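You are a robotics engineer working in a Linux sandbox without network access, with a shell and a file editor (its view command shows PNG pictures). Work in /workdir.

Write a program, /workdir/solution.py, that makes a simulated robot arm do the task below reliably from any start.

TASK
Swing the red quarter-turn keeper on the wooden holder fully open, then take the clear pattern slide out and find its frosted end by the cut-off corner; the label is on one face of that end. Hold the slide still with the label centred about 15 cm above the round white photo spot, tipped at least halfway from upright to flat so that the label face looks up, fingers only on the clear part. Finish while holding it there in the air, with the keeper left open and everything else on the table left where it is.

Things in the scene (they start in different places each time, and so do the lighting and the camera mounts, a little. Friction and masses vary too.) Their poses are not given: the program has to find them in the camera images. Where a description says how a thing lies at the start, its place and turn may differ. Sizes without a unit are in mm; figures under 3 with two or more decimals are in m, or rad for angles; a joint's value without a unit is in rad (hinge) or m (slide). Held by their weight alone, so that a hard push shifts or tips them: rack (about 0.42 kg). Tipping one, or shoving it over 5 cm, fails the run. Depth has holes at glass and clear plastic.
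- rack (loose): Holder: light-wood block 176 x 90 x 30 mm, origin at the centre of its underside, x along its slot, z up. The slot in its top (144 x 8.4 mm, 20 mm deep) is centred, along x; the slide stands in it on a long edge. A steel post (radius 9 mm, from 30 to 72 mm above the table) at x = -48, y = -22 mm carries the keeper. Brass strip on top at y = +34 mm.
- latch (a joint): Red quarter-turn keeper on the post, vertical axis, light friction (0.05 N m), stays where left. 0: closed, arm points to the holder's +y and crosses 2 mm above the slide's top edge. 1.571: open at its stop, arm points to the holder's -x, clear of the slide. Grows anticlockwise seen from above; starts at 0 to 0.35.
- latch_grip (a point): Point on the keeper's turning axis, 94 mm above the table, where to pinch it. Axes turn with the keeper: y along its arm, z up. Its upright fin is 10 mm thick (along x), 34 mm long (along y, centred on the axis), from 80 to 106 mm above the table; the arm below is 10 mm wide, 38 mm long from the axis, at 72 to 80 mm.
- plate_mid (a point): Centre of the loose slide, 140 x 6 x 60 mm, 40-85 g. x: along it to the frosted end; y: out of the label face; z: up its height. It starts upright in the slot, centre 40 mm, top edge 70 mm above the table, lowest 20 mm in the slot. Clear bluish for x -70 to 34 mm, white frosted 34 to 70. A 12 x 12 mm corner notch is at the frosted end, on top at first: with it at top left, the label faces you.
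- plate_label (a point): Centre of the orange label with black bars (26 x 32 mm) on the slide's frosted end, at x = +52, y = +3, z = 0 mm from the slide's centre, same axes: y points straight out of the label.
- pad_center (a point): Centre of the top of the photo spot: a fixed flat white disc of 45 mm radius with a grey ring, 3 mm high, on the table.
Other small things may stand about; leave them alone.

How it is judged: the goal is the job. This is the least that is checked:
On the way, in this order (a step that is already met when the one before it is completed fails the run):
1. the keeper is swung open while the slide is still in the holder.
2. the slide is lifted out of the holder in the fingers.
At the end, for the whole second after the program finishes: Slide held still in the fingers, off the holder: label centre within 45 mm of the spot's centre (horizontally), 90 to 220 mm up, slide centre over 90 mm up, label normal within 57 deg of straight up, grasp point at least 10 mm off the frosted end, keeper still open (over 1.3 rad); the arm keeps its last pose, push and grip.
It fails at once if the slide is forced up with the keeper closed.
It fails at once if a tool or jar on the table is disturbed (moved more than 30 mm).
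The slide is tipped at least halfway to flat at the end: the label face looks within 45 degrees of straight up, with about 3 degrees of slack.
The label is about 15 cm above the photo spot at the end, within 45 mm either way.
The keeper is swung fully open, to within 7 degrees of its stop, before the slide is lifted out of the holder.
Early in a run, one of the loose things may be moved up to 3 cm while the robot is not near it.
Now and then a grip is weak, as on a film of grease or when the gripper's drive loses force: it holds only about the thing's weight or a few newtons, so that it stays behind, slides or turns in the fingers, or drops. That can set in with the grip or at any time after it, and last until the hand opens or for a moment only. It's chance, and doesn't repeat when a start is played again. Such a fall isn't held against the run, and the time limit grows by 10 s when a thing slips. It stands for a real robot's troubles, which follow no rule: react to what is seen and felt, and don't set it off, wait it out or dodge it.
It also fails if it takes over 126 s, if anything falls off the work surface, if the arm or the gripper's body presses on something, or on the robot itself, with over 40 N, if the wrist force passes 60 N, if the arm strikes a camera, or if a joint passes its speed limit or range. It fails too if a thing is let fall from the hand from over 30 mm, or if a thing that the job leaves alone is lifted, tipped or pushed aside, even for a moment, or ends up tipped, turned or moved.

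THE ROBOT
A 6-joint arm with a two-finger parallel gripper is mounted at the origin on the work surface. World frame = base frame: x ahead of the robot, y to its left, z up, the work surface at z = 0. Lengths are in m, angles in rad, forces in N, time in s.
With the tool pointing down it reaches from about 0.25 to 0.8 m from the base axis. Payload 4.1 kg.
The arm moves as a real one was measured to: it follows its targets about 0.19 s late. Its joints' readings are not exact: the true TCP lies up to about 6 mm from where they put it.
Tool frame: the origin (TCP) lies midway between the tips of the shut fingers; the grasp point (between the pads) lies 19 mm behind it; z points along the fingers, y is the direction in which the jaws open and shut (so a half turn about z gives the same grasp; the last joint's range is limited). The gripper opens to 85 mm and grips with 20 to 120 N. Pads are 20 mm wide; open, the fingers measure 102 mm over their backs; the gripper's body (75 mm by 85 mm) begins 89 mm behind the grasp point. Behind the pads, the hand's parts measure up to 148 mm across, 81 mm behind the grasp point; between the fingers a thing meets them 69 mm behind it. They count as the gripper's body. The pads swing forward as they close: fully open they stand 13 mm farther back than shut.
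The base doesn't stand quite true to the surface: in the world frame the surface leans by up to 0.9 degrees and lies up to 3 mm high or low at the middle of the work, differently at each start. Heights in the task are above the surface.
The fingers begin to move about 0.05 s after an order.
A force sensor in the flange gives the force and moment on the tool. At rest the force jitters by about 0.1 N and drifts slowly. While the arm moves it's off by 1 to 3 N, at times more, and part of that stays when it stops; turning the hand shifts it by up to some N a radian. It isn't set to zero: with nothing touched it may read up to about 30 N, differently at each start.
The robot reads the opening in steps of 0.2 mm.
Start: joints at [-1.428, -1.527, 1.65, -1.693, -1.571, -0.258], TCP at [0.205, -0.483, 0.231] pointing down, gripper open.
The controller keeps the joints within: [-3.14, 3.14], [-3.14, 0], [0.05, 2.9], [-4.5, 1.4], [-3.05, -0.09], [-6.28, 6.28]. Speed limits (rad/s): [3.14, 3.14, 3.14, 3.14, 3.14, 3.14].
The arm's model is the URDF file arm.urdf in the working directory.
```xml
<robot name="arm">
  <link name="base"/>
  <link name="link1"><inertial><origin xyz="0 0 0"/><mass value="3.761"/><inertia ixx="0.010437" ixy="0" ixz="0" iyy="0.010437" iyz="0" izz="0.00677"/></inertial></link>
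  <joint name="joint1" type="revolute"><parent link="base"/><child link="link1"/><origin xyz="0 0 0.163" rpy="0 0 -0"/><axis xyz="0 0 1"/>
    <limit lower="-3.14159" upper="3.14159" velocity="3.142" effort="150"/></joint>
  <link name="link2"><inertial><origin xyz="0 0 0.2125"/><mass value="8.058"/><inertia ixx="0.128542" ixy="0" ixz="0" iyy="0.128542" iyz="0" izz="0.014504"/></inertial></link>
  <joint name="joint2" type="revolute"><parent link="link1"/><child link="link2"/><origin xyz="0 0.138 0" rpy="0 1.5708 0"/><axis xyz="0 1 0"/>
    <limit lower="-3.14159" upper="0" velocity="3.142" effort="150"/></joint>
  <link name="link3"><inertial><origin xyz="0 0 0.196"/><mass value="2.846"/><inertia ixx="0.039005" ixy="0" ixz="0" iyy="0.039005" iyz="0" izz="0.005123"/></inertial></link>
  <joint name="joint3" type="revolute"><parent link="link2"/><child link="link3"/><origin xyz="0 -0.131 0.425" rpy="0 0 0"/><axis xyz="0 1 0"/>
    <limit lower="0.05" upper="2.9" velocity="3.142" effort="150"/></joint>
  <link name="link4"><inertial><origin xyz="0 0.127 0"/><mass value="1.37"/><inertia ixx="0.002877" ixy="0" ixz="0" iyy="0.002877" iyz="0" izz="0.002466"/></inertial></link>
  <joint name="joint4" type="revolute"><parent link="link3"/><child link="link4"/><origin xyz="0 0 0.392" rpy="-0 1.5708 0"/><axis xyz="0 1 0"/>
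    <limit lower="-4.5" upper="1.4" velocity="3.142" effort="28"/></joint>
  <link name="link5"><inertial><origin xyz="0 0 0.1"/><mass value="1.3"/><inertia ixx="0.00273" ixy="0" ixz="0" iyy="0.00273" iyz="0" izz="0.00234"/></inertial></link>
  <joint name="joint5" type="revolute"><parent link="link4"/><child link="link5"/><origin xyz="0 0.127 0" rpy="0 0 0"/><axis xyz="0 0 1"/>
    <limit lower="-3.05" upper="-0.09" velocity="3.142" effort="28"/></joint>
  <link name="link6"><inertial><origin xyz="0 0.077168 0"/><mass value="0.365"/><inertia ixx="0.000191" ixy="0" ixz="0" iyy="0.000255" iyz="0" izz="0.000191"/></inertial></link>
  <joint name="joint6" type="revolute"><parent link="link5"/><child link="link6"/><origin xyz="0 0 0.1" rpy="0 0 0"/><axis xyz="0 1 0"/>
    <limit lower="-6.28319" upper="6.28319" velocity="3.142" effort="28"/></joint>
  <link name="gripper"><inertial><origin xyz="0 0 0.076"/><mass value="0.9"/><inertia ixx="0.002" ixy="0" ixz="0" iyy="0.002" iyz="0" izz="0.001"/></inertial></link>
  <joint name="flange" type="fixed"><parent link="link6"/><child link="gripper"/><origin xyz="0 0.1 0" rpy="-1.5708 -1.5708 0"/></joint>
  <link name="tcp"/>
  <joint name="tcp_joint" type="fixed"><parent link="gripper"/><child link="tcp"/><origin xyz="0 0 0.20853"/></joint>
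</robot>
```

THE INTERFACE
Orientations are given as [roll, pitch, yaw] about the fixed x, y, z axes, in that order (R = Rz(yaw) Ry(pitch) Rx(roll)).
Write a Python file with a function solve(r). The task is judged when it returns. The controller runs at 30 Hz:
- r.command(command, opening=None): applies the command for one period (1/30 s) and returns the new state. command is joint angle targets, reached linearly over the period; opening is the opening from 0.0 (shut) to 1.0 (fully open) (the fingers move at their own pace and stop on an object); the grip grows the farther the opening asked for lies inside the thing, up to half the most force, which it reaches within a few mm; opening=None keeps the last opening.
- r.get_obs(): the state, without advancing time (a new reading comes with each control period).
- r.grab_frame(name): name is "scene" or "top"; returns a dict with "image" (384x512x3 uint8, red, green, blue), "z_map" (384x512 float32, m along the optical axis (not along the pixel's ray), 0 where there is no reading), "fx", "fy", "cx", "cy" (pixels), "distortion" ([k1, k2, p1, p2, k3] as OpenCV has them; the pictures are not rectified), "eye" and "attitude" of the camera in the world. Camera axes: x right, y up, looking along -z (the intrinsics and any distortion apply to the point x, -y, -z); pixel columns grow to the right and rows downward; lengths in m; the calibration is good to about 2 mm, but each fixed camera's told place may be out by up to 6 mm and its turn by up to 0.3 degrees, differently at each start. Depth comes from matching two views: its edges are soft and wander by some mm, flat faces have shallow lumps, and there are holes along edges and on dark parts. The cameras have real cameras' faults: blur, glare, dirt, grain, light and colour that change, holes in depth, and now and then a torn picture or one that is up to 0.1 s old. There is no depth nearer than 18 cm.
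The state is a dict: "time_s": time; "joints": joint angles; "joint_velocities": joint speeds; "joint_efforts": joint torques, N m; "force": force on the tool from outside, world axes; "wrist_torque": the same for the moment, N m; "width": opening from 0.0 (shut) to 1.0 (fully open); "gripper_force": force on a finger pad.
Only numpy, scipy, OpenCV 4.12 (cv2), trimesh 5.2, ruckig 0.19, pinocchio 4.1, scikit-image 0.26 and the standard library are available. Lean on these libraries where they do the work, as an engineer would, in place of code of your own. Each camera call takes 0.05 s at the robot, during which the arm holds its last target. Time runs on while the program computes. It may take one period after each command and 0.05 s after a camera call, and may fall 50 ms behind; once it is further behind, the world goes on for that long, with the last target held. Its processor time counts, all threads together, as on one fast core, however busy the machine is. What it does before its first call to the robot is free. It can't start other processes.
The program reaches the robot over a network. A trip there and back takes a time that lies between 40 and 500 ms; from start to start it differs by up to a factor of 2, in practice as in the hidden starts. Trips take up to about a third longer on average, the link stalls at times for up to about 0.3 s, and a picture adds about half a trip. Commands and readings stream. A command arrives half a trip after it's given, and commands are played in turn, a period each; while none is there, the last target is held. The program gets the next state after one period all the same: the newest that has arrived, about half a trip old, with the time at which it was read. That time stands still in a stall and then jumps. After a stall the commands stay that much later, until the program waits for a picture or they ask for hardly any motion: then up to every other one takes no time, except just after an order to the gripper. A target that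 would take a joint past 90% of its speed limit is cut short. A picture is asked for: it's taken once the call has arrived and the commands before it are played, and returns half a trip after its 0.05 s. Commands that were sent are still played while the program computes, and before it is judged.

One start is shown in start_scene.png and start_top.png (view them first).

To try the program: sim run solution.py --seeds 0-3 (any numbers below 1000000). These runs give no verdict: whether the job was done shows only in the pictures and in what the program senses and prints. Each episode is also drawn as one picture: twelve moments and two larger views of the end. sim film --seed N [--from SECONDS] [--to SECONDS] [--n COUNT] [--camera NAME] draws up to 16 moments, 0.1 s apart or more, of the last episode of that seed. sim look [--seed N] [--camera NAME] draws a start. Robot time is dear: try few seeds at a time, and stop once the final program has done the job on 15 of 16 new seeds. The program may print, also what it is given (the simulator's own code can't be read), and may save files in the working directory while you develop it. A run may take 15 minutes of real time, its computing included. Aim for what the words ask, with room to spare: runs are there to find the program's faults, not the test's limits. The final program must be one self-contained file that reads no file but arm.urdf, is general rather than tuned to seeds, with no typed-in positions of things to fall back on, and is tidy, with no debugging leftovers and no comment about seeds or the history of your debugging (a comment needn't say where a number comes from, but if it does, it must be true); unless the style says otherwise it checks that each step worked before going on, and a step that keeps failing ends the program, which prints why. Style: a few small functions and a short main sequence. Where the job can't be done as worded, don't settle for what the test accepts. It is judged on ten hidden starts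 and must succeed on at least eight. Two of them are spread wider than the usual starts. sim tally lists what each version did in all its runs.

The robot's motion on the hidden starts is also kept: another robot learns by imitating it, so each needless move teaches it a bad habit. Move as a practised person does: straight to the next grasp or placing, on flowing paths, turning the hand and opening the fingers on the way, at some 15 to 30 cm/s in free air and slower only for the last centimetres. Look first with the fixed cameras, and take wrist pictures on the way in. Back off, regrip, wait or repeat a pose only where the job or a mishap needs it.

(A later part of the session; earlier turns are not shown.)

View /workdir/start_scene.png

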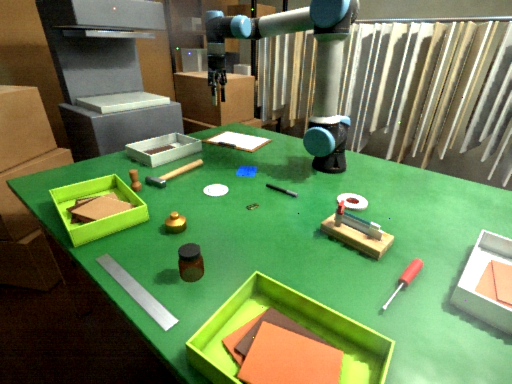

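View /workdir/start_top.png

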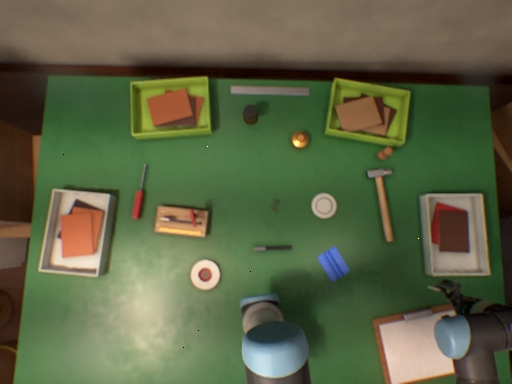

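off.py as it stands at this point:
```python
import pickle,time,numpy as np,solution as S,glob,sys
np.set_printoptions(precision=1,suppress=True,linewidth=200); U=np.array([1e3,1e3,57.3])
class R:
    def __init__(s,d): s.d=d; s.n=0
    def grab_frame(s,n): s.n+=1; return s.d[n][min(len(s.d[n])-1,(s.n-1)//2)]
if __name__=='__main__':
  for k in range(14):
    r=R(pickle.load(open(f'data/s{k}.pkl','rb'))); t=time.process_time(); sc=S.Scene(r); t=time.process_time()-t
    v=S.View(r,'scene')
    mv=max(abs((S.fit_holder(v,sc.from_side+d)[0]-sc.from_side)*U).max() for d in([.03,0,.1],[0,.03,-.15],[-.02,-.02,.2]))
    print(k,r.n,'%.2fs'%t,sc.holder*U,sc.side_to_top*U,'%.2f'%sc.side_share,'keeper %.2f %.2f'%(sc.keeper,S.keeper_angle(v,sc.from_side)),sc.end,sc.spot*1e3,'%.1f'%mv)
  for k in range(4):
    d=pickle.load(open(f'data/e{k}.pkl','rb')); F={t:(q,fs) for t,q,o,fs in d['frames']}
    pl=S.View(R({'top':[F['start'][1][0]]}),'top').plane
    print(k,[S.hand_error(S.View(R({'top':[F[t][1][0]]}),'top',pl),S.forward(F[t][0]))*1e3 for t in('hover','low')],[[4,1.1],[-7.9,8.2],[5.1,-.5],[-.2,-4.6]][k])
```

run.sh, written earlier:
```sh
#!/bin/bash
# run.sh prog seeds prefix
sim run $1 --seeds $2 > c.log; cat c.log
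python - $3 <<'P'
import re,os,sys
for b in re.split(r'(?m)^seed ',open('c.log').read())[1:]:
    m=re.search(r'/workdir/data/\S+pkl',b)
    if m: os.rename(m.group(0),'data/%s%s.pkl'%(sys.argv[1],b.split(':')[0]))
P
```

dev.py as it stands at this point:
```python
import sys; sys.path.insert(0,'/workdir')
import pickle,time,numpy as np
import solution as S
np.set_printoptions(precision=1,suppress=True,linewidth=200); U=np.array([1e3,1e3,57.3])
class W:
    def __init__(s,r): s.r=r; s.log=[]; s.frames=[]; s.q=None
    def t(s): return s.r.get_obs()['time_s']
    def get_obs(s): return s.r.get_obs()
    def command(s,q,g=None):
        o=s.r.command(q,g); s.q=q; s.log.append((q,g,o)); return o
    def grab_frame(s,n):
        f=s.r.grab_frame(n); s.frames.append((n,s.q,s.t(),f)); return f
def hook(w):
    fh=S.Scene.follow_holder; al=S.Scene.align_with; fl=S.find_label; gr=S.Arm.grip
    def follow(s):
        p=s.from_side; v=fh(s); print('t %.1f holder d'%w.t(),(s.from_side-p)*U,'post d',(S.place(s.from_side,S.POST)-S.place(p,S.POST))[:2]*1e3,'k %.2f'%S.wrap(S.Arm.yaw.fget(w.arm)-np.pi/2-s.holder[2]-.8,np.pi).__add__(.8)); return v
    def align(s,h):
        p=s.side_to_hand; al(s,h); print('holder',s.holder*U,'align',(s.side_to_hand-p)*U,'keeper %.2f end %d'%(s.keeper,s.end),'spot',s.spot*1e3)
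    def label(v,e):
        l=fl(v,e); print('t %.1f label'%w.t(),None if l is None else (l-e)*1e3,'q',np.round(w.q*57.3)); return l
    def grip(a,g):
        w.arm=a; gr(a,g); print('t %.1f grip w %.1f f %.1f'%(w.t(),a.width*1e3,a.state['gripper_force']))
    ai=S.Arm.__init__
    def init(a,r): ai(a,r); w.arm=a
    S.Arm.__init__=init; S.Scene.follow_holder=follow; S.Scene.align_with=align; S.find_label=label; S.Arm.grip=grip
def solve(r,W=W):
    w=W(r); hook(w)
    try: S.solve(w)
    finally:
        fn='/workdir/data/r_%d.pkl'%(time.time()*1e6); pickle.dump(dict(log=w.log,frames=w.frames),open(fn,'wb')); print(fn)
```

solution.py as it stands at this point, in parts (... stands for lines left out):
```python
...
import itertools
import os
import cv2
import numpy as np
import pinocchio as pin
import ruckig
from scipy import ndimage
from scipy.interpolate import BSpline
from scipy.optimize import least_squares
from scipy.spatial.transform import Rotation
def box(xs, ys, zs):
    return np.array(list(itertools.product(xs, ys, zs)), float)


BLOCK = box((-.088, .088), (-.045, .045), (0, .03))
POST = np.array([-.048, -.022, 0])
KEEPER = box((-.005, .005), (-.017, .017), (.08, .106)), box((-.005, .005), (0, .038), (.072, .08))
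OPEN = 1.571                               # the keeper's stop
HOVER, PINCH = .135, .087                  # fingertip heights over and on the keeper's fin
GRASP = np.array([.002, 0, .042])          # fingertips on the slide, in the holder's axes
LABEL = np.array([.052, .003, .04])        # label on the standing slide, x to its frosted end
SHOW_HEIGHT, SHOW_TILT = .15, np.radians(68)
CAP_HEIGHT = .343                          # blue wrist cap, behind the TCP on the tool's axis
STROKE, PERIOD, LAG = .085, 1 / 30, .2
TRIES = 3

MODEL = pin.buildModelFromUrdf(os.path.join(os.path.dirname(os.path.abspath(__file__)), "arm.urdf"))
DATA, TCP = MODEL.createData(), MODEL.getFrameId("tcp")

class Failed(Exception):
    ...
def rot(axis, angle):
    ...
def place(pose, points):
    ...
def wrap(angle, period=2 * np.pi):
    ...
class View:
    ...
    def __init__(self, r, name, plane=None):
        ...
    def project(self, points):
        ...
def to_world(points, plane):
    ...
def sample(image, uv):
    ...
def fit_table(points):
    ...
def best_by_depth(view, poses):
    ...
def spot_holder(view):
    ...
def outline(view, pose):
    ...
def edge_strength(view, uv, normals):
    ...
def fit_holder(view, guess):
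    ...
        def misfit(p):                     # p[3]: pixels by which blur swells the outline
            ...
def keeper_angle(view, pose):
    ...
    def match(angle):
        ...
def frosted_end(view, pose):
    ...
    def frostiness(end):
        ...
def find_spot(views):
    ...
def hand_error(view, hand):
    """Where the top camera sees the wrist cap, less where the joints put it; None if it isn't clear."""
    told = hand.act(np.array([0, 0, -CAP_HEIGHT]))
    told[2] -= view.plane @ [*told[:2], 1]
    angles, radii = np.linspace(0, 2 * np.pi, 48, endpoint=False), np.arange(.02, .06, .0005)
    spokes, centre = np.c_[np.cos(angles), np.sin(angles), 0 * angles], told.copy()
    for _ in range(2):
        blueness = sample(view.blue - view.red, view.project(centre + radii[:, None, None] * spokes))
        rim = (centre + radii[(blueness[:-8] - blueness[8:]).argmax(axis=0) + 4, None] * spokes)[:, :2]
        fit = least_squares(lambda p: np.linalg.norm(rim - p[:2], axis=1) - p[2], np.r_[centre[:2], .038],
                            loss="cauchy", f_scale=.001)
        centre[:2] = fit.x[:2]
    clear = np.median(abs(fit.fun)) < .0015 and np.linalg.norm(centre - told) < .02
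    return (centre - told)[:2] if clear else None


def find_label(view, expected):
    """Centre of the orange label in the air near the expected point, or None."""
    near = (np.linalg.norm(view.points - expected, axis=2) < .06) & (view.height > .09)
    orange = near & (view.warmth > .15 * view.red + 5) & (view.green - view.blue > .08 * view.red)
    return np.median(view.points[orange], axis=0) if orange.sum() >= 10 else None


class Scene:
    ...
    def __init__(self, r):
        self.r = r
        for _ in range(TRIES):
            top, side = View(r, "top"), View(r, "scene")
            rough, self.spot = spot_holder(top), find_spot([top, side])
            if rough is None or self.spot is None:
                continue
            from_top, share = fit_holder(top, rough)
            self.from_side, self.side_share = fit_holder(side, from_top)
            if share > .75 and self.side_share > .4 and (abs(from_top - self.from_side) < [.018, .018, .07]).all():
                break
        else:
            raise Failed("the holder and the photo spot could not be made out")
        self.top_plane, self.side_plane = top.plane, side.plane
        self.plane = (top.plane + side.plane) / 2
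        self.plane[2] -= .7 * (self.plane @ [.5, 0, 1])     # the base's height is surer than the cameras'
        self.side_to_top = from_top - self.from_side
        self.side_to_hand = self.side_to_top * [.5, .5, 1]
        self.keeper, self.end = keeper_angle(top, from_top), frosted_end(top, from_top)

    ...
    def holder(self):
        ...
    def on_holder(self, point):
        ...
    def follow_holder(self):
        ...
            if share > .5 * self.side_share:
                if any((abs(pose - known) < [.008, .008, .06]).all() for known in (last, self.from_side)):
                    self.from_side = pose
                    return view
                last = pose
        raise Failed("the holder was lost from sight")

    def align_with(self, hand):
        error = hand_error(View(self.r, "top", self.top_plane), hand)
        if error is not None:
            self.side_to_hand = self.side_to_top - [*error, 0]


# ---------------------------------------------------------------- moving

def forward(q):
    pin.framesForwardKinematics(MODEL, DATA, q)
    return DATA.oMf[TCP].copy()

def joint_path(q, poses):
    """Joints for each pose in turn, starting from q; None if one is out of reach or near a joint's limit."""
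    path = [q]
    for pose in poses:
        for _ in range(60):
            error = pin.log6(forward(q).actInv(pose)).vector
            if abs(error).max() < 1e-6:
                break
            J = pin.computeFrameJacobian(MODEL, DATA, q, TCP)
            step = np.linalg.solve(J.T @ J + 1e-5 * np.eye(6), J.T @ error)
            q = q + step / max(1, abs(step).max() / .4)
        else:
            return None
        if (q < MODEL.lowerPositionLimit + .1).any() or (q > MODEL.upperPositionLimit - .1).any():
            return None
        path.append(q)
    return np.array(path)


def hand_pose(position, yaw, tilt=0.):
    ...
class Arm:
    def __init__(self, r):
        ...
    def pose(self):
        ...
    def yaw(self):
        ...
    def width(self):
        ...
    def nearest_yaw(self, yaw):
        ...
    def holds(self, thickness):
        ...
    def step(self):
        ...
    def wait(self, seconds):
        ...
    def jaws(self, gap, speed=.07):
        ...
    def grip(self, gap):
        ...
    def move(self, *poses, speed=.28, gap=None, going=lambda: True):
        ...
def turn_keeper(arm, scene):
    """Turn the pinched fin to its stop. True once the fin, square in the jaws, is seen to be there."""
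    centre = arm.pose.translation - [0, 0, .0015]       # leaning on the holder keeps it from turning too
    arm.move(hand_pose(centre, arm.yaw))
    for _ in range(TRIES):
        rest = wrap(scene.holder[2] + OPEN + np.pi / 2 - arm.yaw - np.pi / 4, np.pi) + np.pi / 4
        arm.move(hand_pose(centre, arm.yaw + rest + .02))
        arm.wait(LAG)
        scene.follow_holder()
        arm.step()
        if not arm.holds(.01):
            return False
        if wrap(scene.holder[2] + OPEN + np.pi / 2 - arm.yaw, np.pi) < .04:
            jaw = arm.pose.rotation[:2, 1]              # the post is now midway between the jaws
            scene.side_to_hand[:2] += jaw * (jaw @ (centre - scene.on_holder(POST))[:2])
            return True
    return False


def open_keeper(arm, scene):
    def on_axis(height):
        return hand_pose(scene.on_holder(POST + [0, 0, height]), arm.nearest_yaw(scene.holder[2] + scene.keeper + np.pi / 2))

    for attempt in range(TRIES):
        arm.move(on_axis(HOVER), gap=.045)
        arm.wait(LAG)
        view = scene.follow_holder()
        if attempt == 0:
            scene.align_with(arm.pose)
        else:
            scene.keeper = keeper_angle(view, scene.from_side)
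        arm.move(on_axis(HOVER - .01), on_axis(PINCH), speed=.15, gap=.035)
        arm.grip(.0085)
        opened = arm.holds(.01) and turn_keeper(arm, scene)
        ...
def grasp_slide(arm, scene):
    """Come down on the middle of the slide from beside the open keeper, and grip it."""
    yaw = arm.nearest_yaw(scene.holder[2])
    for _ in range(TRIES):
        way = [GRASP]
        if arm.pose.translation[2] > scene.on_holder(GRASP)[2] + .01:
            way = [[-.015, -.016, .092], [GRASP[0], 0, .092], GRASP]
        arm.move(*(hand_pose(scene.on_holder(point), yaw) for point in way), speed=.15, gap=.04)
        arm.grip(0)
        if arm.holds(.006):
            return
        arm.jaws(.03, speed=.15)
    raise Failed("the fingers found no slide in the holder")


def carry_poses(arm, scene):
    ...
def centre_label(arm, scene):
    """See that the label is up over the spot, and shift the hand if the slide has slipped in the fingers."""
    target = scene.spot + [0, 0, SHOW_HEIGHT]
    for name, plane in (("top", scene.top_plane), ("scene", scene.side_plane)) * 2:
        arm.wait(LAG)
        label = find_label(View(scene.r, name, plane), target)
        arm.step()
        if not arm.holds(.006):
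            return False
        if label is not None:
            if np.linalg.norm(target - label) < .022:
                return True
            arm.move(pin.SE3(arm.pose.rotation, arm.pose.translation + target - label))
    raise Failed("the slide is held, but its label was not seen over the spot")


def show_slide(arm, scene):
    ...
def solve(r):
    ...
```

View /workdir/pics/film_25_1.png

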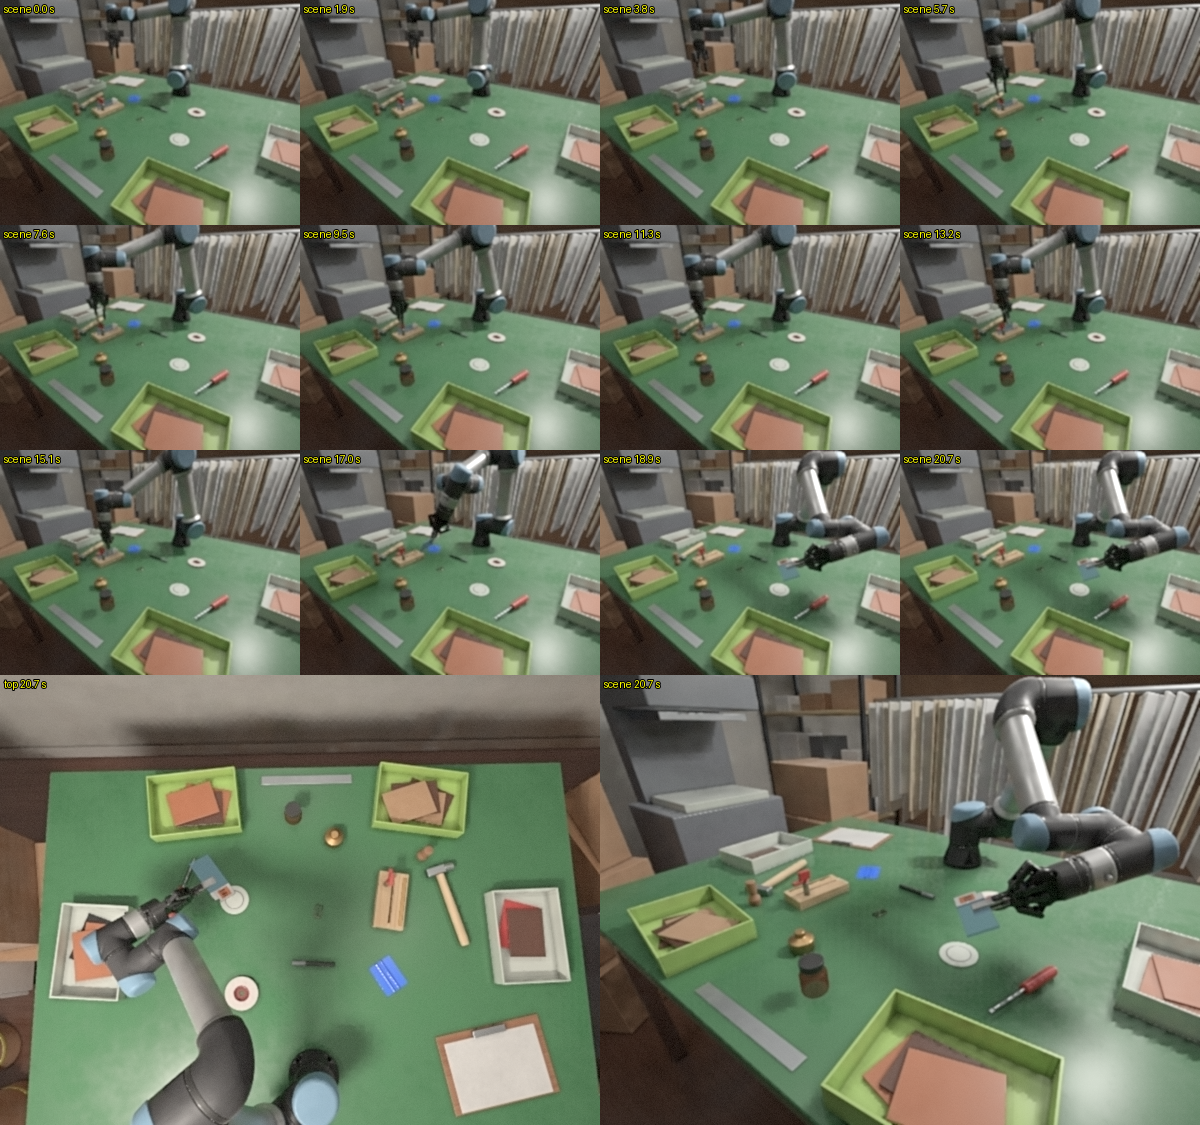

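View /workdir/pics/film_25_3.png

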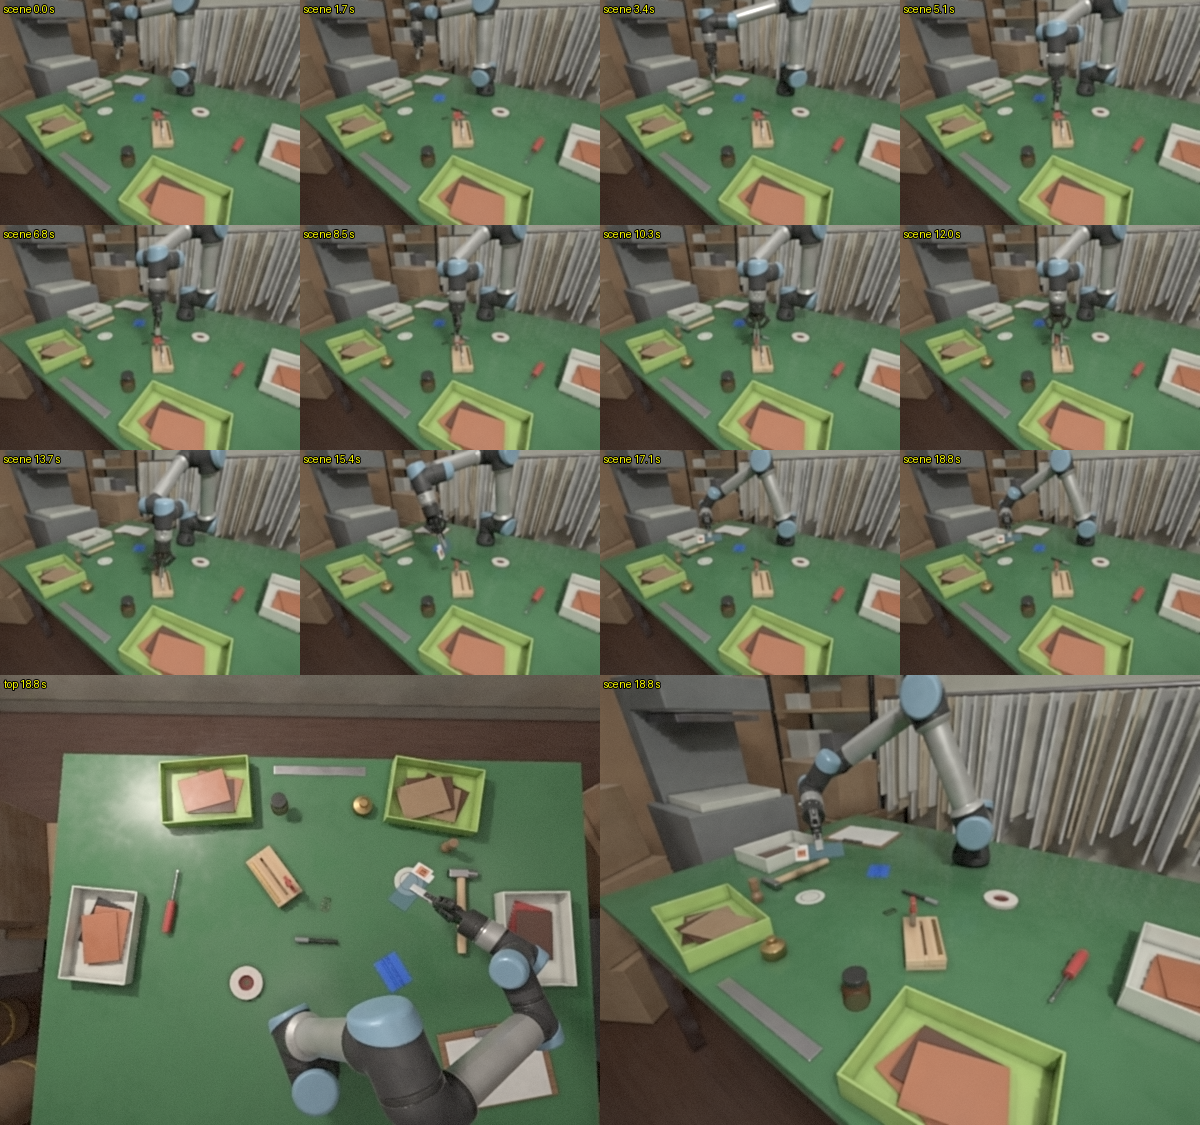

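```bash
cd /workdir; ./run.sh dev.py 4-15 r | grep -v -e printed -e pkl -e drawn | sed 's/(forces smoothed.*limit)//'
```

```text
seed 4: ran (22.01 s, 0.57 s of it while the program computed)
  peaks : {'wrist_N': 20.73, 'joint_speed': 0.47}
    t 5.5 holder d [-1.9 -1.1 -2. ] post d [-0.7 -2.5] k 0.17
    holder [ 519.4 -239.5  190.2] align [ 4. -3.  0.] keeper 0.13 end 1 spot [492. 296.   3.]
    t 8.6 grip w 8.9 f 20.6
    t 12.7 holder d [-10.  -12.    0.2] post d [-10.1 -11.8] k 1.59
    t 15.6 grip w 4.4 f 30.2
    t 20.2 label [-0.8  3.6 -3.9] q [  46.  -58.   95. -113. -157.   15.]
    done: the label is held over the spot
seed 5: ran (18.06 s, 0.45 s of it while the program computed)
  peaks : {'wrist_N': 24.48, 'joint_speed': 0.47}
    t 4.7 holder d [-0.   0.1  0.3] post d [-0.2 -0.1] k 0.12
    holder [ 410.8 -244.8  289.9] align [-2.5 -3.1  0. ] keeper 0.13 end 1 spot [556. 220.   3.]
    t 7.2 grip w 8.9 f 17.0
    t 10.0 holder d [-3.6  2.8  2. ] post d [-4.8  1.5] k 1.56
    t 12.7 grip w 2.7 f 60.3
    t 16.4 label [-3.4 -2.9 -0.4] q [-24. -80. 121. -97. -27. -37.]
    done: the label is held over the spot
seed 6: ran (20.14 s, 0.77 s of it while the program computed)
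  peaks : {'wrist_N': 18.47, 'joint_speed': 0.47}
    t 6.9 holder d [ 0.1 -0.2  0.3] post d [-0.1 -0.5] k -0.01
    holder [613.4 266.2 301.7] align [3.1 4.3 0. ] keeper 0.00 end 1 spot [ 504. -108.    3.]
    t 9.3 grip w 8.9 f 18.7
    t 12.2 holder d [0.5 2.1 0.7] post d [0.1 1.6] k 1.58
    t 14.8 grip w 3.2 f 60.6
    t 18.4 label [-4.6  1.7 -3.4] q [   6.  -66.  122. -173. -155.  152.]
    done: the label is held over the spot
seed 7: ran (21.38 s, 0.94 s of it while the program computed)
  peaks : {'wrist_N': 15.17, 'joint_speed': 0.46}
    t 7.4 holder d [-0.1  0.1 -0. ] post d [-0.1  0.1] k 0.13
    holder [575.7 291.1 247.4] align [4.3 3.5 0. ] keeper 0.13 end 1 spot [ 508. -140.    3.]
    t 10.2 grip w 8.9 f 18.7
    t 13.2 holder d [ 1.7  3.  -0.1] post d [1.7 3.1] k 1.59
    t 15.9 grip w 3.0 f 60.3
    t 19.6 label [-5.4 -1.5 -5.9] q [   2.  -65.  116. -153. -157.  -14.]
    done: the label is held over the spot
seed 8: ran (18.93 s, 0.6 s of it while the program computed)
  peaks : {'wrist_N': 15.18, 'joint_speed': 0.47}
    t 6.2 holder d [1.1 1.2 0. ] post d [1.1 1.2] k -0.00
    holder [637.6 150.6  84.8] align [-0.6  3.8  0. ] keeper 0.00 end 1 spot [ 560. -140.    3.]
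    t 8.7 grip w 8.9 f 18.6
    t 11.5 holder d [0.6 0.7 0.7] post d [1.2 1. ] k 1.58
    t 14.1 grip w 3.0 f 60.4
    t 17.3 label [-3.4 -1.1 -2.2] q [-48. -48.  66. -44. -61. -77.]
    done: the label is held over the spot
seed 9: ran (18.28 s, 0.46 s of it while the program computed)
  peaks : {'wrist_N': 13.65, 'joint_speed': 0.47}
    t 5.6 holder d [-0.8 -0.4  0.3] post d [-0.6 -0.2] k 0.06
    holder [630.4  60.4 107.8] align [ 0.5 -3.1  0. ] keeper 0.07 end 1 spot [ 604. -176.    3.]
    t 8.0 grip w 8.9 f 17.7
    t 10.8 holder d [ 0.1 -1.1  0.9] post d [ 0.7 -0.5] k 1.58
    t 13.4 grip w 3.0 f 60.3
    t 16.6 label [ 3.8  2.6 -1.7] q [  -5.  -42.   58.  -65. -150. -134.]
    done: the label is held over the spot
seed 10: ran (18.52 s, 0.38 s of it while the program computed)
  peaks : {'wrist_N': 22.42, 'joint_speed': 0.47}
    t 4.1 holder d [0.4 0.7 0.2] post d [0.2 0.7] k 0.19
    holder [ 437.2 -237.2  227.9] align [-1.1 -4.6  0. ] keeper 0.20 end 1 spot [584. 124.   3.]
    t 6.7 grip w 8.9 f 18.2
    t 9.3 holder d [-0.3 -0.8  2.1] post d [-2.2 -0.3] k 1.55
    t 11.6 grip w 27.5 f 0.0
    t 13.1 grip w 3.0 f 60.5
    t 16.9 label [-5.9  0.  -8.7] q [ -34.  -84.  130. -116.  -24. -202.]
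    done: the label is held over the spot
seed 11: ran (19.48 s, 0.47 s of it while the program computed)
  peaks : {'wrist_N': 19.2, 'joint_speed': 0.47}
    t 5.4 holder d [-2.5 -0.4 -0.6] post d [-2.2 -0.9] k 0.21
    holder [578.4 -91.1 191.8] align [2.4 1.5 0. ] keeper 0.20 end 1 spot [484. 228.   3.]
    t 8.0 grip w 8.9 f 17.9
    t 10.7 holder d [-6.4 -1.7 -1.1] post d [-5.8 -2.6] k 1.61
    t 13.0 grip w 20.7 f 0.0
    t 14.3 grip w 2.7 f 60.4
    t 17.7 label [-0.3 -2.4 -1.8] q [  42.  -64.  108. -131. -158.    3.]
    done: the label is held over the spot
seed 12: ran (22.11 s, 0.51 s of it while the program computed)
  peaks : {'wrist_N': 19.99, 'joint_speed': 0.46}
    t 7.3 holder d [0.1 0.  0. ] post d [ 0.1 -0. ] k 0.07
    holder [431.6 304.2 275.4] align [0. 0. 0.] keeper 0.07 end 1 spot [ 560. -188.    3.]
    t 10.2 grip w 8.9 f 18.4
    t 13.3 holder d [ 0.6  0.  -0. ] post d [0.6 0. ] k 1.59
    t 16.1 grip w 3.0 f 60.6
    t 20.3 label [-4.5  5.5 -5.3] q [  -3.  -59.  107. -158. -157.  -21.]
    done: the label is held over the spot
seed 13: ran (21.08 s, 0.47 s of it while the program computed)
  peaks : {'wrist_N': 20.17, 'joint_speed': 0.46}
    t 5.9 holder d [-0.3 -0.3 -0.1] post d [-0.3 -0.3] k 0.00
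    holder [ 537.9 -126.1  297.7] align [ 1.7 -3.7  0. ] keeper 0.00 end 1 spot [504. 232.   3.]
    t 8.7 grip w 8.9 f 17.6
    t 11.6 holder d [0.  1.3 2.5] post d [-1.3 -0.6] k 1.55
    t 14.0 grip w 31.2 f 0.0
    t 15.7 grip w 2.7 f 60.3
    t 19.3 label [ 1.2  2.8 -3.2] q [ -26.  -91.  136. -110.  -24.  -27.]
    done: the label is held over the spot
seed 14: ran (26.06 s, 0.68 s of it while the program computed)
  peaks : {'wrist_N': 19.06, 'joint_speed': 0.47}
    t 6.9 holder d [-0.  -0.3  0.8] post d [0.1 0.5] k 0.25
    holder [476.3 249.6 147. ] align [ 2.5 -1.2  0. ] keeper 0.26 end 1 spot [ 480. -140.    3.]
    t 9.5 grip w 17.7 f 0.0
    the keeper was not opened; trying again
    t 11.6 holder d [-2.6 -0.3 -0.4] post d [-2.6 -0.7] k 0.27
    t 13.7 grip w 8.9 f 18.4
    t 16.7 holder d [-1.3  0.4  0.9] post d [-1.2  1.2] k 1.58
    t 19.1 grip w 26.3 f 0.0
    t 20.5 grip w 3.9 f 41.0
    t 24.2 label [-1.2  4.  -3.8] q [  -1.  -62.   95.  -88. -153.   38.]
    done: the label is held over the spot
seed 15: ran (27.38 s, 0.87 s of it while the program computed)
  peaks : {'wrist_N': 17.07, 'joint_speed': 0.47}
    t 6.6 holder d [-0.7 -0.3 -0.1] post d [-0.6 -0.3] k 0.20
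    holder [442.9 253.1 198.8] align [-2.5  1.6  0. ] keeper 0.20 end 1 spot [ 412. -156.    3.]
    t 8.8 grip w 21.4 f 0.0
    the keeper was not opened; trying again
    t 10.9 holder d [-2.6 -1.4  0.2] post d [-2.8 -1.2] k 0.19
    t 13.0 grip w 8.9 f 17.3
    t 16.6 holder d [3.9 2.1 4. ] post d [1.2 4.6] k 1.52
    t 18.0 holder d [ 0.   0.2 -0.2] post d [0.2 0.1] k 1.59
    t 20.5 grip w 7.1 f 0.0
    t 22.0 grip w 2.5 f 60.8
    t 25.7 label [ 2.1 -0.8 -4.4] q [  -1.  -73.  119. -121. -157.   16.]
    done: the label is held over the spot
12 run
```

```bash
cd /workdir; cat > v7.py <<'E'
from off import *
import cv2
rows=[]
for k in sys.argv[1:]:
    d=pickle.load(open(f'data/r{k}.pkl','rb')); row=[]; p=None; pl={}
    for n,q,t,f in d['frames'][:6]:
        v=S.View(R({n:[f]}),n,pl.get(n)); pl[n]=v.plane
        if p is None: p=S.spot_holder(v)
        if n=='top' and q is not None: c=S.forward(q).act(np.array([0,0,-.343 if len(row)<5 else 0])); pts=c[None]
        else: p,sh=S.fit_holder(v,p); c=S.place(p,[0,0,.04]); pts=S.place(p,S.outline(v,p)[0]); print(k,n,p*U,sh)
        c=v.project(c).astype(int); h=44
        im=cv2.resize(np.pad(f['image'],((h,h),(h,h),(0,0)))[c[1]:c[1]+2*h,c[0]:c[0]+2*h,::-1],(264,264),interpolation=cv2.INTER_CUBIC)
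        im=(255*(im/255.)**.7).astype(np.uint8)
        for u in v.project(pts): cv2.circle(im,tuple(np.round((u-c+h+.5)*3-.5).astype(int).tolist()),1,(255,0,255),-1)
        row.append(im)
    rows.append(np.hstack(row+[row[0]*0]*(6-len(row))))
cv2.imwrite('pics/a.png',np.vstack(rows))
E
python v7.py 4 1 5 11
```

View /workdir/pics/a.png

```text
4 top [ 516.3 -235.1  192.1] 0.9887640449438202
4 scene [ 518.3 -235.8  194.9] 0.6857142857142857
4 scene [ 516.5 -236.9  192.9] 0.647887323943662
4 scene [ 507.3 -248.8  193.4] 0.7536231884057971
4 scene [ 507.3 -249.   193.1] 0.7391304347826086
1 top [ 519.3 -242.   170.4] 1.0
1 scene [ 526.1 -246.5  170.7] 0.8148148148148148
1 scene [ 525.8 -246.2  170.8] 0.8271604938271605
1 scene [ 520.8 -248.4  170.9] 0.75
5 top [ 409.6 -241.2  289.6] 1.0
5 scene [ 417.1 -242.5  290.8] 0.9285714285714286
5 scene [ 417.1 -242.3  291.1] 0.9
5 scene [ 413.5 -239.6  293.1] 1.0
11 top [575.3 -91.6 192.3] 1.0
11 scene [581.9 -92.7 194. ] 0.6265060240963856
11 scene [579.3 -93.2 193.4] 0.7469879518072289
11 scene [572.9 -94.9 192.3] 0.7349397590361446
```

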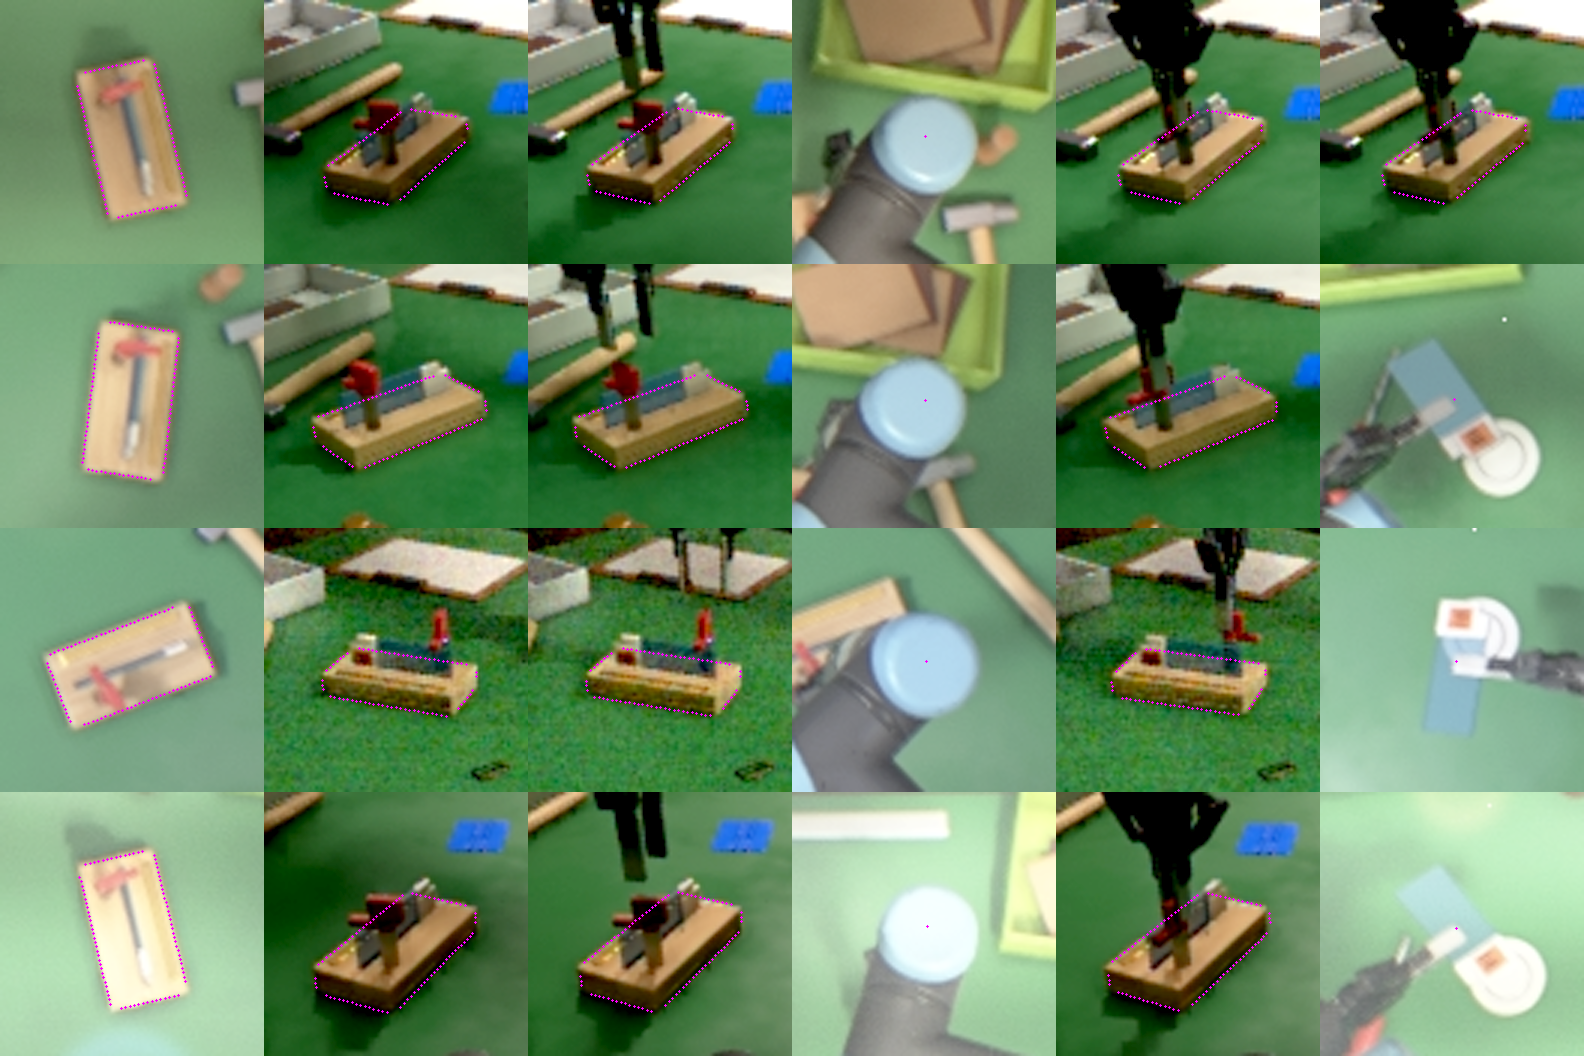

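```bash
cd /workdir; cat > cal.py <<'E'
from off import *
res=[]
for k in sys.argv[1:]:
    d=pickle.load(open(f'data/r{k}.pkl','rb')); F=d['frames']
    V=lambda x,pl=None:S.View(R({x[0]:[x[3]]}),x[0],pl)
    i=max(i for i,x in enumerate(F) if x[1] is None); T=V(F[i-1]); Sv=V(F[i]); pt=S.fit_holder(T,S.spot_holder(T))[0]
    hov=F[i+1]; cap=[x for x in F[i+1:] if x[0]=='top'][0]; p1=S.fit_holder(V(hov,Sv.plane),pt)[0]
    aft=[x for x in F[i+1:] if x[0]=='scene' and S.forward(x[1]).translation[2]<.1]
    if not aft or sum(x[0]=='scene' and S.forward(x[1]).translation[2]>.12 for x in F[i+1:])>1: continue
    aft=aft[0]; p2=S.fit_holder(V(aft,Sv.plane),p1)[0]
    H0=S.forward(hov[1]); H1=S.forward(aft[1]); j=H0.rotation[:2,1]; f=H0.rotation[:2,0]; Rr=(H1.rotation@H0.rotation.T)[:2,:2]
    D=(S.place(p2,S.POST)-S.place(p1,S.POST))[:2]; e=np.linalg.solve(np.outer(j,j)+(np.eye(2)-Rr)@np.outer(f,f),D)
    true=S.place(pt,S.POST)[:2]+e-H1.translation[:2]   # true hand in top coordinates less FK
    ps=S.fit_holder(Sv,pt)[0]; o=[(pt-ps)[:2]/2]
    for H in(.335,.343,.35,.358):
        S.CAP_HEIGHT=H; x=S.hand_error(V(cap,T.plane),H0); o.append(x if x is not None else o[0])
    o=(np.array(o)-true)*1e3; res.append(o); print(k,H0.translation[:2]*1e3,true*1e3,*o)
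res=np.array(res); print(res.mean(0)); print(np.sqrt((res**2).sum(2).mean(0)), np.sqrt((((res[:,:1]*.3+res*.7))**2).sum(2).mean(0)))
E
python cal.py $(seq 0 13)
```

```text
0 [613.  141.8] [4.6 0.8] [1.1 0.9] [2.9 1.4] [0.4 0.2] [-1.9 -0.9] [-4.6 -2.3]
1 [ 573.7 -230.6] [-5.7  8.1] [ 2.3 -5.8] [3.9 0.4] [1.8 3.1] [-0.2  5.5] [-2.2  8.2]
2 [589.4 169.8] [6.8 0.8] [-2.6 -1.4] [2.3 1.1] [-0.2 -0.2] [-2.3 -1.4] [-4.9 -2.7]
3 [549.5  91.4] [ 1.  -3.2] [0.1 1.8] [2.1 1.9] [0.3 1.3] [-1.7  0.8] [-3.7  0.1]
4 [ 559.6 -203.9] [-5.3 -4. ] [4.3 4.3] [2.3 4.8] [0.3 7.3] [-1.3  9.4] [-3.4 11.7]
5 [ 376.6 -204. ] [-4.4  1.3] [ 0.7 -0.7] [ 3.3 -0.1] [3.2 2.4] [3.  4.5] [2.9 7.1]
6 [566.5 291.7] [-2.6 -0.9] [3.3 1.3] [ 2.  -0.1] [ 0.2 -3. ] [-1.3 -5.4] [-3.2 -8.2]
7 [569.7 340.3] [-0.9 -0.4] [ 2.1 -0.4] [ 0.2 -0.4] [-2.2 -3.9] [-4.2 -7. ] [ -6.8 -10.5]
8 [654.6  95.7] [-0.1 -3.7] [-0.7  3.1] [ 2.7 -0.3] [-0.1 -0.7] [-2.6 -1.1] [-5.3 -1.6]
9 [666.   24.7] [5.8 3. ] [-0.5 -3. ] [ 1.9 -0.4] [-1.   0.2] [-3.9  0.1] [-7.   0.3]
10 [ 454.  -182.9] [-4.5 -1.3] [ 2.5 -2.2] [3.9 0.1] [3.6 2.5] [3.  4.3] [2.5 6.3]
11 [620.7 -60.4] [-9.8 -2.7] [6.5 3.2] [6.8 0.7] [4.2 1.8] [1.8 2.6] [-1.   3.7]
12 [405.1 349.9] [0.8 2.7] [-0.4 -0.5] [-0.4 -0.5] [-0.4 -0.5] [-0.5 -3.9] [-0.9 -7.4]
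13 [494.7 -89.8] [2.4 2.7] [ 2.  -2.3] [1.4 0.2] [0.4 1.4] [-0.6  2.4] [-1.5  3.6]
[[ 1.5 -0.1]
 [ 2.5  0.6]
 [ 0.7  0.8]
 [-0.9  0.7]
 [-2.8  0.6]]
[3.8 3.4 3.3 5.  7.5] [3.8 3.2 2.9 3.7 5.3]
```

```bash
cd /workdir; cat >> cal.py <<'E'
for w in (0,.25,.5,.75):
    e=res[:,1]*(1-w)+res[:,2]*w; m=e.mean(0); n=np.linalg.norm(e-m,axis=1); print(.335+.008*w,m,np.sqrt((n**2).mean()),n.max())
E
python cal.py $(seq 0 13) | tail -4
```

```text
0.335 [2.5 0.6] 2.156756434195442 4.332203343595207
0.337 [2.1 0.7] 2.2575981027775636 4.737390409492191
0.339 [1.6 0.7] 2.474607787562293 5.313482247358638
0.341 [1.2 0.8] 2.780719662648629 5.889704175197127
```

```bash
cd /workdir; python - <<'E'
s=open('solution.py').read()
def rep(a,b):
    global s
    assert s.count(a)==1,a
    s=s.replace(a,b)
rep("CAP_HEIGHT = .343                          # blue wrist cap, behind the TCP on the tool's axis","CAP_HEIGHT, CAP_REACH = .337, .002         # centre of the blue wrist cap: above the TCP, and away from the base")
rep("""    told = hand.act(np.array([0, 0, -CAP_HEIGHT]))
""","""    told = hand.translation + np.r_[CAP_REACH * hand.translation[:2] / np.hypot(*hand.translation[:2]), CAP_HEIGHT]
""")
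a=s.index('    def grip('); b=s.index('    def move(')
s=s[:a]+'''    def grip(self, thickness, squeeze):
        """Close on a thing. True once the readings show it firmly between the pads."""
        self.jaws(thickness - squeeze)
        for _ in range(round(1.8 / PERIOD)):
            self.step()
            if self.holds(thickness) and self.state["gripper_force"] > 12:
                return True
        return False

'''+s[b:]
rep("""        arm.grip(.0085)
        opened = arm.holds(.01) and turn_keeper(arm, scene)""","""        opened = arm.grip(FIN, squeeze=.0017) and turn_keeper(arm, scene)""")
rep("""        arm.grip(0)
        if arm.holds(.006):""","""        if arm.grip(GLASS, squeeze=GLASS):""")
s=s.replace("holds(.006)","holds(GLASS)").replace("holds(.01)","holds(FIN)")
rep("OPEN = 1.571 ","FIN, GLASS = .01, .006                     # thickness of the keeper's fin and of the slide\nOPEN = 1.571 ")
rep("""    arm.move(hand_pose(centre, arm.yaw))
""","")
rep("arm.move(hand_pose(centre, arm.yaw + rest + .02))","arm.move(hand_pose(centre, arm.yaw), hand_pose(centre, arm.yaw + rest + .025))")
rep("""        view = scene.follow_holder()
        if attempt == 0:
            scene.align_with(arm.pose)
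        else:
            scene.keeper = keeper_angle(view, scene.from_side)
""","""        view = scene.follow_holder()
        if attempt == 0:
            scene.align_with(arm.pose)
        else:
            scene.keeper = keeper_angle(view, scene.from_side)
""")
rep("""    def align_with(self, hand):
        error = hand_error(View(self.r, "top", self.top_plane), hand)
        if error is not None:
            self.side_to_hand = self.side_to_top - [*error, 0]
""","""    def align_with(self, hand):
        \"\"\"Tie the holder's pose to the hand as it hangs above it, seen by the same camera.\"\"\"
        if (abs(self.from_side + self.side_to_top - self.from_top) < [.004, .004, .05]).all():
            self.side_to_top = self.from_top - self.from_side       # not moved: the view from above is finer
        error = hand_error(View(self.r, "top", self.top_plane), hand)
        self.side_to_hand = self.side_to_top * [.5, .5, 1] if error is None else self.side_to_top - [*error, 0]
""")
rep("from_top, share = fit_holder(top, rough)","self.from_top, share = fit_holder(top, rough)")
rep("fit_holder(side, from_top)","fit_holder(side, self.from_top)")
rep("self.side_share > .4 and (abs(from_top - self.from_side) < [.018, .018, .07])","self.side_share > .3 and (abs(self.from_top - self.from_side) < [.022, .022, .09])")
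rep("self.side_to_top = from_top - self.from_side\n        self.side_to_hand","self.side_to_top = self.from_top - self.from_side\n        self.side_to_hand")
rep("keeper_angle(top, from_top), frosted_end(top, from_top)","keeper_angle(top, self.from_top), frosted_end(top, self.from_top)")
rep("expected, axis=2) < .06)","expected, axis=2) < .1)")
rep("speed=.15, gap=.035)","speed=.15, gap=.038)")
rep("GRASP = np.array([.002,","GRASP = np.array([.003,")
open('solution.py','w').write(s)
d=open('dev.py').read()
d=d.replace("def grip(a,g):\n        w.arm=a; gr(a,g); print(","def grip(a,*x,**k):\n        g=gr(a,*x,**k); print(g,").replace("a.state['gripper_force']))","a.state['gripper_force'])); return g")
d=d.replace("    finally:\n","""    finally:
        L=[(o['time_s'],o['gripper_force'],o['width']*85) for q,g,o in w.log]; i=[k for k,l in enumerate(L) if l[1]>55]
        if i: print('carry force min %.1f width %.1f..%.1f'%(min(l[1] for l in L[i[0]:]),min(l[2] for l in L[i[0]:]),max(l[2] for l in L[i[0]:])))
""")
open('dev.py','w').write(d)
E
cat > geo.py <<'E'
import numpy as np, solution as S, time
np.set_printoptions(precision=2,suppress=True,linewidth=200)
rng=np.random.default_rng(0); out=[]
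class Rb:
    def __init__(s): s.Q=[]
    def get_obs(s): return dict(joints=np.array([-1.428,-1.527,1.65,-1.693,-1.571,-.258]))
    def command(s,q,g): s.Q.append(q)
for n in range(250):
    while 1:
        h=np.r_[rng.uniform(.33,.68),rng.uniform(-.38,.38),rng.uniform(0,6.28)]; sp=np.r_[rng.uniform(.33,.68),rng.uniform(-.38,.38),.003]
        if np.linalg.norm(h[:2]-sp[:2])>.18 and np.hypot(*h[:2])<.73 and np.hypot(*sp[:2])<.75: break
    sc=S.Scene.__new__(S.Scene); sc.from_side=h; sc.side_to_hand=np.zeros(3); sc.plane=np.zeros(3); sc.spot=sp; sc.end=rng.choice([1,-1])
    r=Rb(); a=S.Arm(r); a.move(S.hand_pose(sc.on_holder(S.POST+[0,0,S.HOVER]),a.nearest_yaw(h[2]+.17+np.pi/2)))
    z0=min(S.forward(q).translation[2] for q in r.Q)
    a.move(S.hand_pose(sc.on_holder(S.GRASP),a.yaw+1.4)); T0=a.pose; r.Q=[]; t=time.process_time()
    try: P=S.carry_poses(a,sc)
    except S.Failed: print('fail',h,sp); continue
    t=time.process_time()-t; a.move(*P)
    sl=np.array([T0.actInv(p) for p in sc.on_holder(S.box(np.linspace(-.07,.07,9),[0],[.01,.07]))]); post=sc.on_holder(S.POST)
    hand=S.box([-.02,.02],[-.07,.07],[-.1]); lab=T0.actInv(sc.on_holder(S.LABEL*[sc.end,sc.end,1]))
    zs=9;zh=9;zw=9;side=0;rw=9
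    for q in r.Q:
        T=S.forward(q); p=sl@T.rotation.T+T.translation; lat=np.linalg.norm((T.translation-T0.translation)[:2])
        if p[:,2].min()<.035: side=max(side,lat)
        if lat>.005: zs=min(zs,p[:,2].min())
        zh=min(zh,(hand@T.rotation.T+T.translation)[:,2].min())
        zw=min(zw,*[S.DATA.oMi[j].translation[2] for j in(4,5,6)]); rw=min(rw,*[np.hypot(*S.DATA.oMi[j].translation[:2]) for j in(4,5,6)])
    nrm=T.rotation@T0.rotation.T@S.rot('z',h[2])@[0,sc.end,0]; Q=np.array(r.Q)
    out.append([z0*1e3,side*1e3,zs*1e3,zh*1e3,zw*1e3,rw*1e3,np.degrees(np.arccos(nrm[2])),np.linalg.norm(T.act(lab)-sp-[0,0,.15])*1e3,len(Q)/30,t,Q[:,2].min(),Q[:,2].max(),Q[:,3].min(),Q[:,3].max(),abs(np.diff(Q,axis=0)).max()*30])
out=np.array(out); print('z0 side zslide zhand zwrist rwrist normal err dur cpu q3 q3 q4 q4 qd'); print(out.min(0)); print(np.median(out,0)); print(out.max(0))
E
OMP_NUM_THREADS=1 python geo.py
```

```text
Traceback (most recent call last):
  File "/workdir/geo.py", line 13, in <module>
    r=Rb(); a=S.Arm(r); a.move(S.hand_pose(sc.on_holder(S.POST+[0,0,S.HOVER]),a.nearest_yaw(h[2]+.17+np.pi/2)))
                        ~~~~~~^^^^^^^^^^^^^^^^^^^^^^^^^^^^^^^^^^^^^^^^^^^^^^^^^^^^^^^^^^^^^^^^^^^^^^^^^^^^^^^^^
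  File "/workdir/solution.py", line 359, in move
    raise Failed("the hand cannot reach %s" % poses[-1].translation.round(2))
solution.Failed: the hand cannot reach [0.33 0.38 0.14]
```

```bash
cd /workdir; python - <<'E'
s=open('solution.py').read()
a="""    for pose in poses:
        for _ in range(60):"""
assert a in s
s=s.replace(a,"""    for pose in poses:
        swing = np.arctan2(*pose.translation[1::-1]) - np.arctan2(*forward(q).translation[1::-1])
        q = q + swing * np.array([1, 0, 0, 0, 0, 1])
        for _ in range(60):""")
open('solution.py','w').write(s)
E
OMP_NUM_THREADS=1 python geo.py
```

```text
z0 side zslide zhand zwrist rwrist normal err dur cpu q3 q3 q4 q4 qd
[135.     0.52 127.85 123.48 183.07 149.1   22.     0.     2.     0.02   0.62   1.4   -3.48  -1.89   0.6 ]
[135.     0.67 134.36 123.49 266.5  377.88  22.     0.     2.63   0.03   1.48   2.03  -2.2   -1.35   1.02]
[135.     1.07 138.89 123.49 266.51 595.28  22.     0.     4.1    0.05   2.14   2.49  -1.98  -0.68   1.4 ]
```

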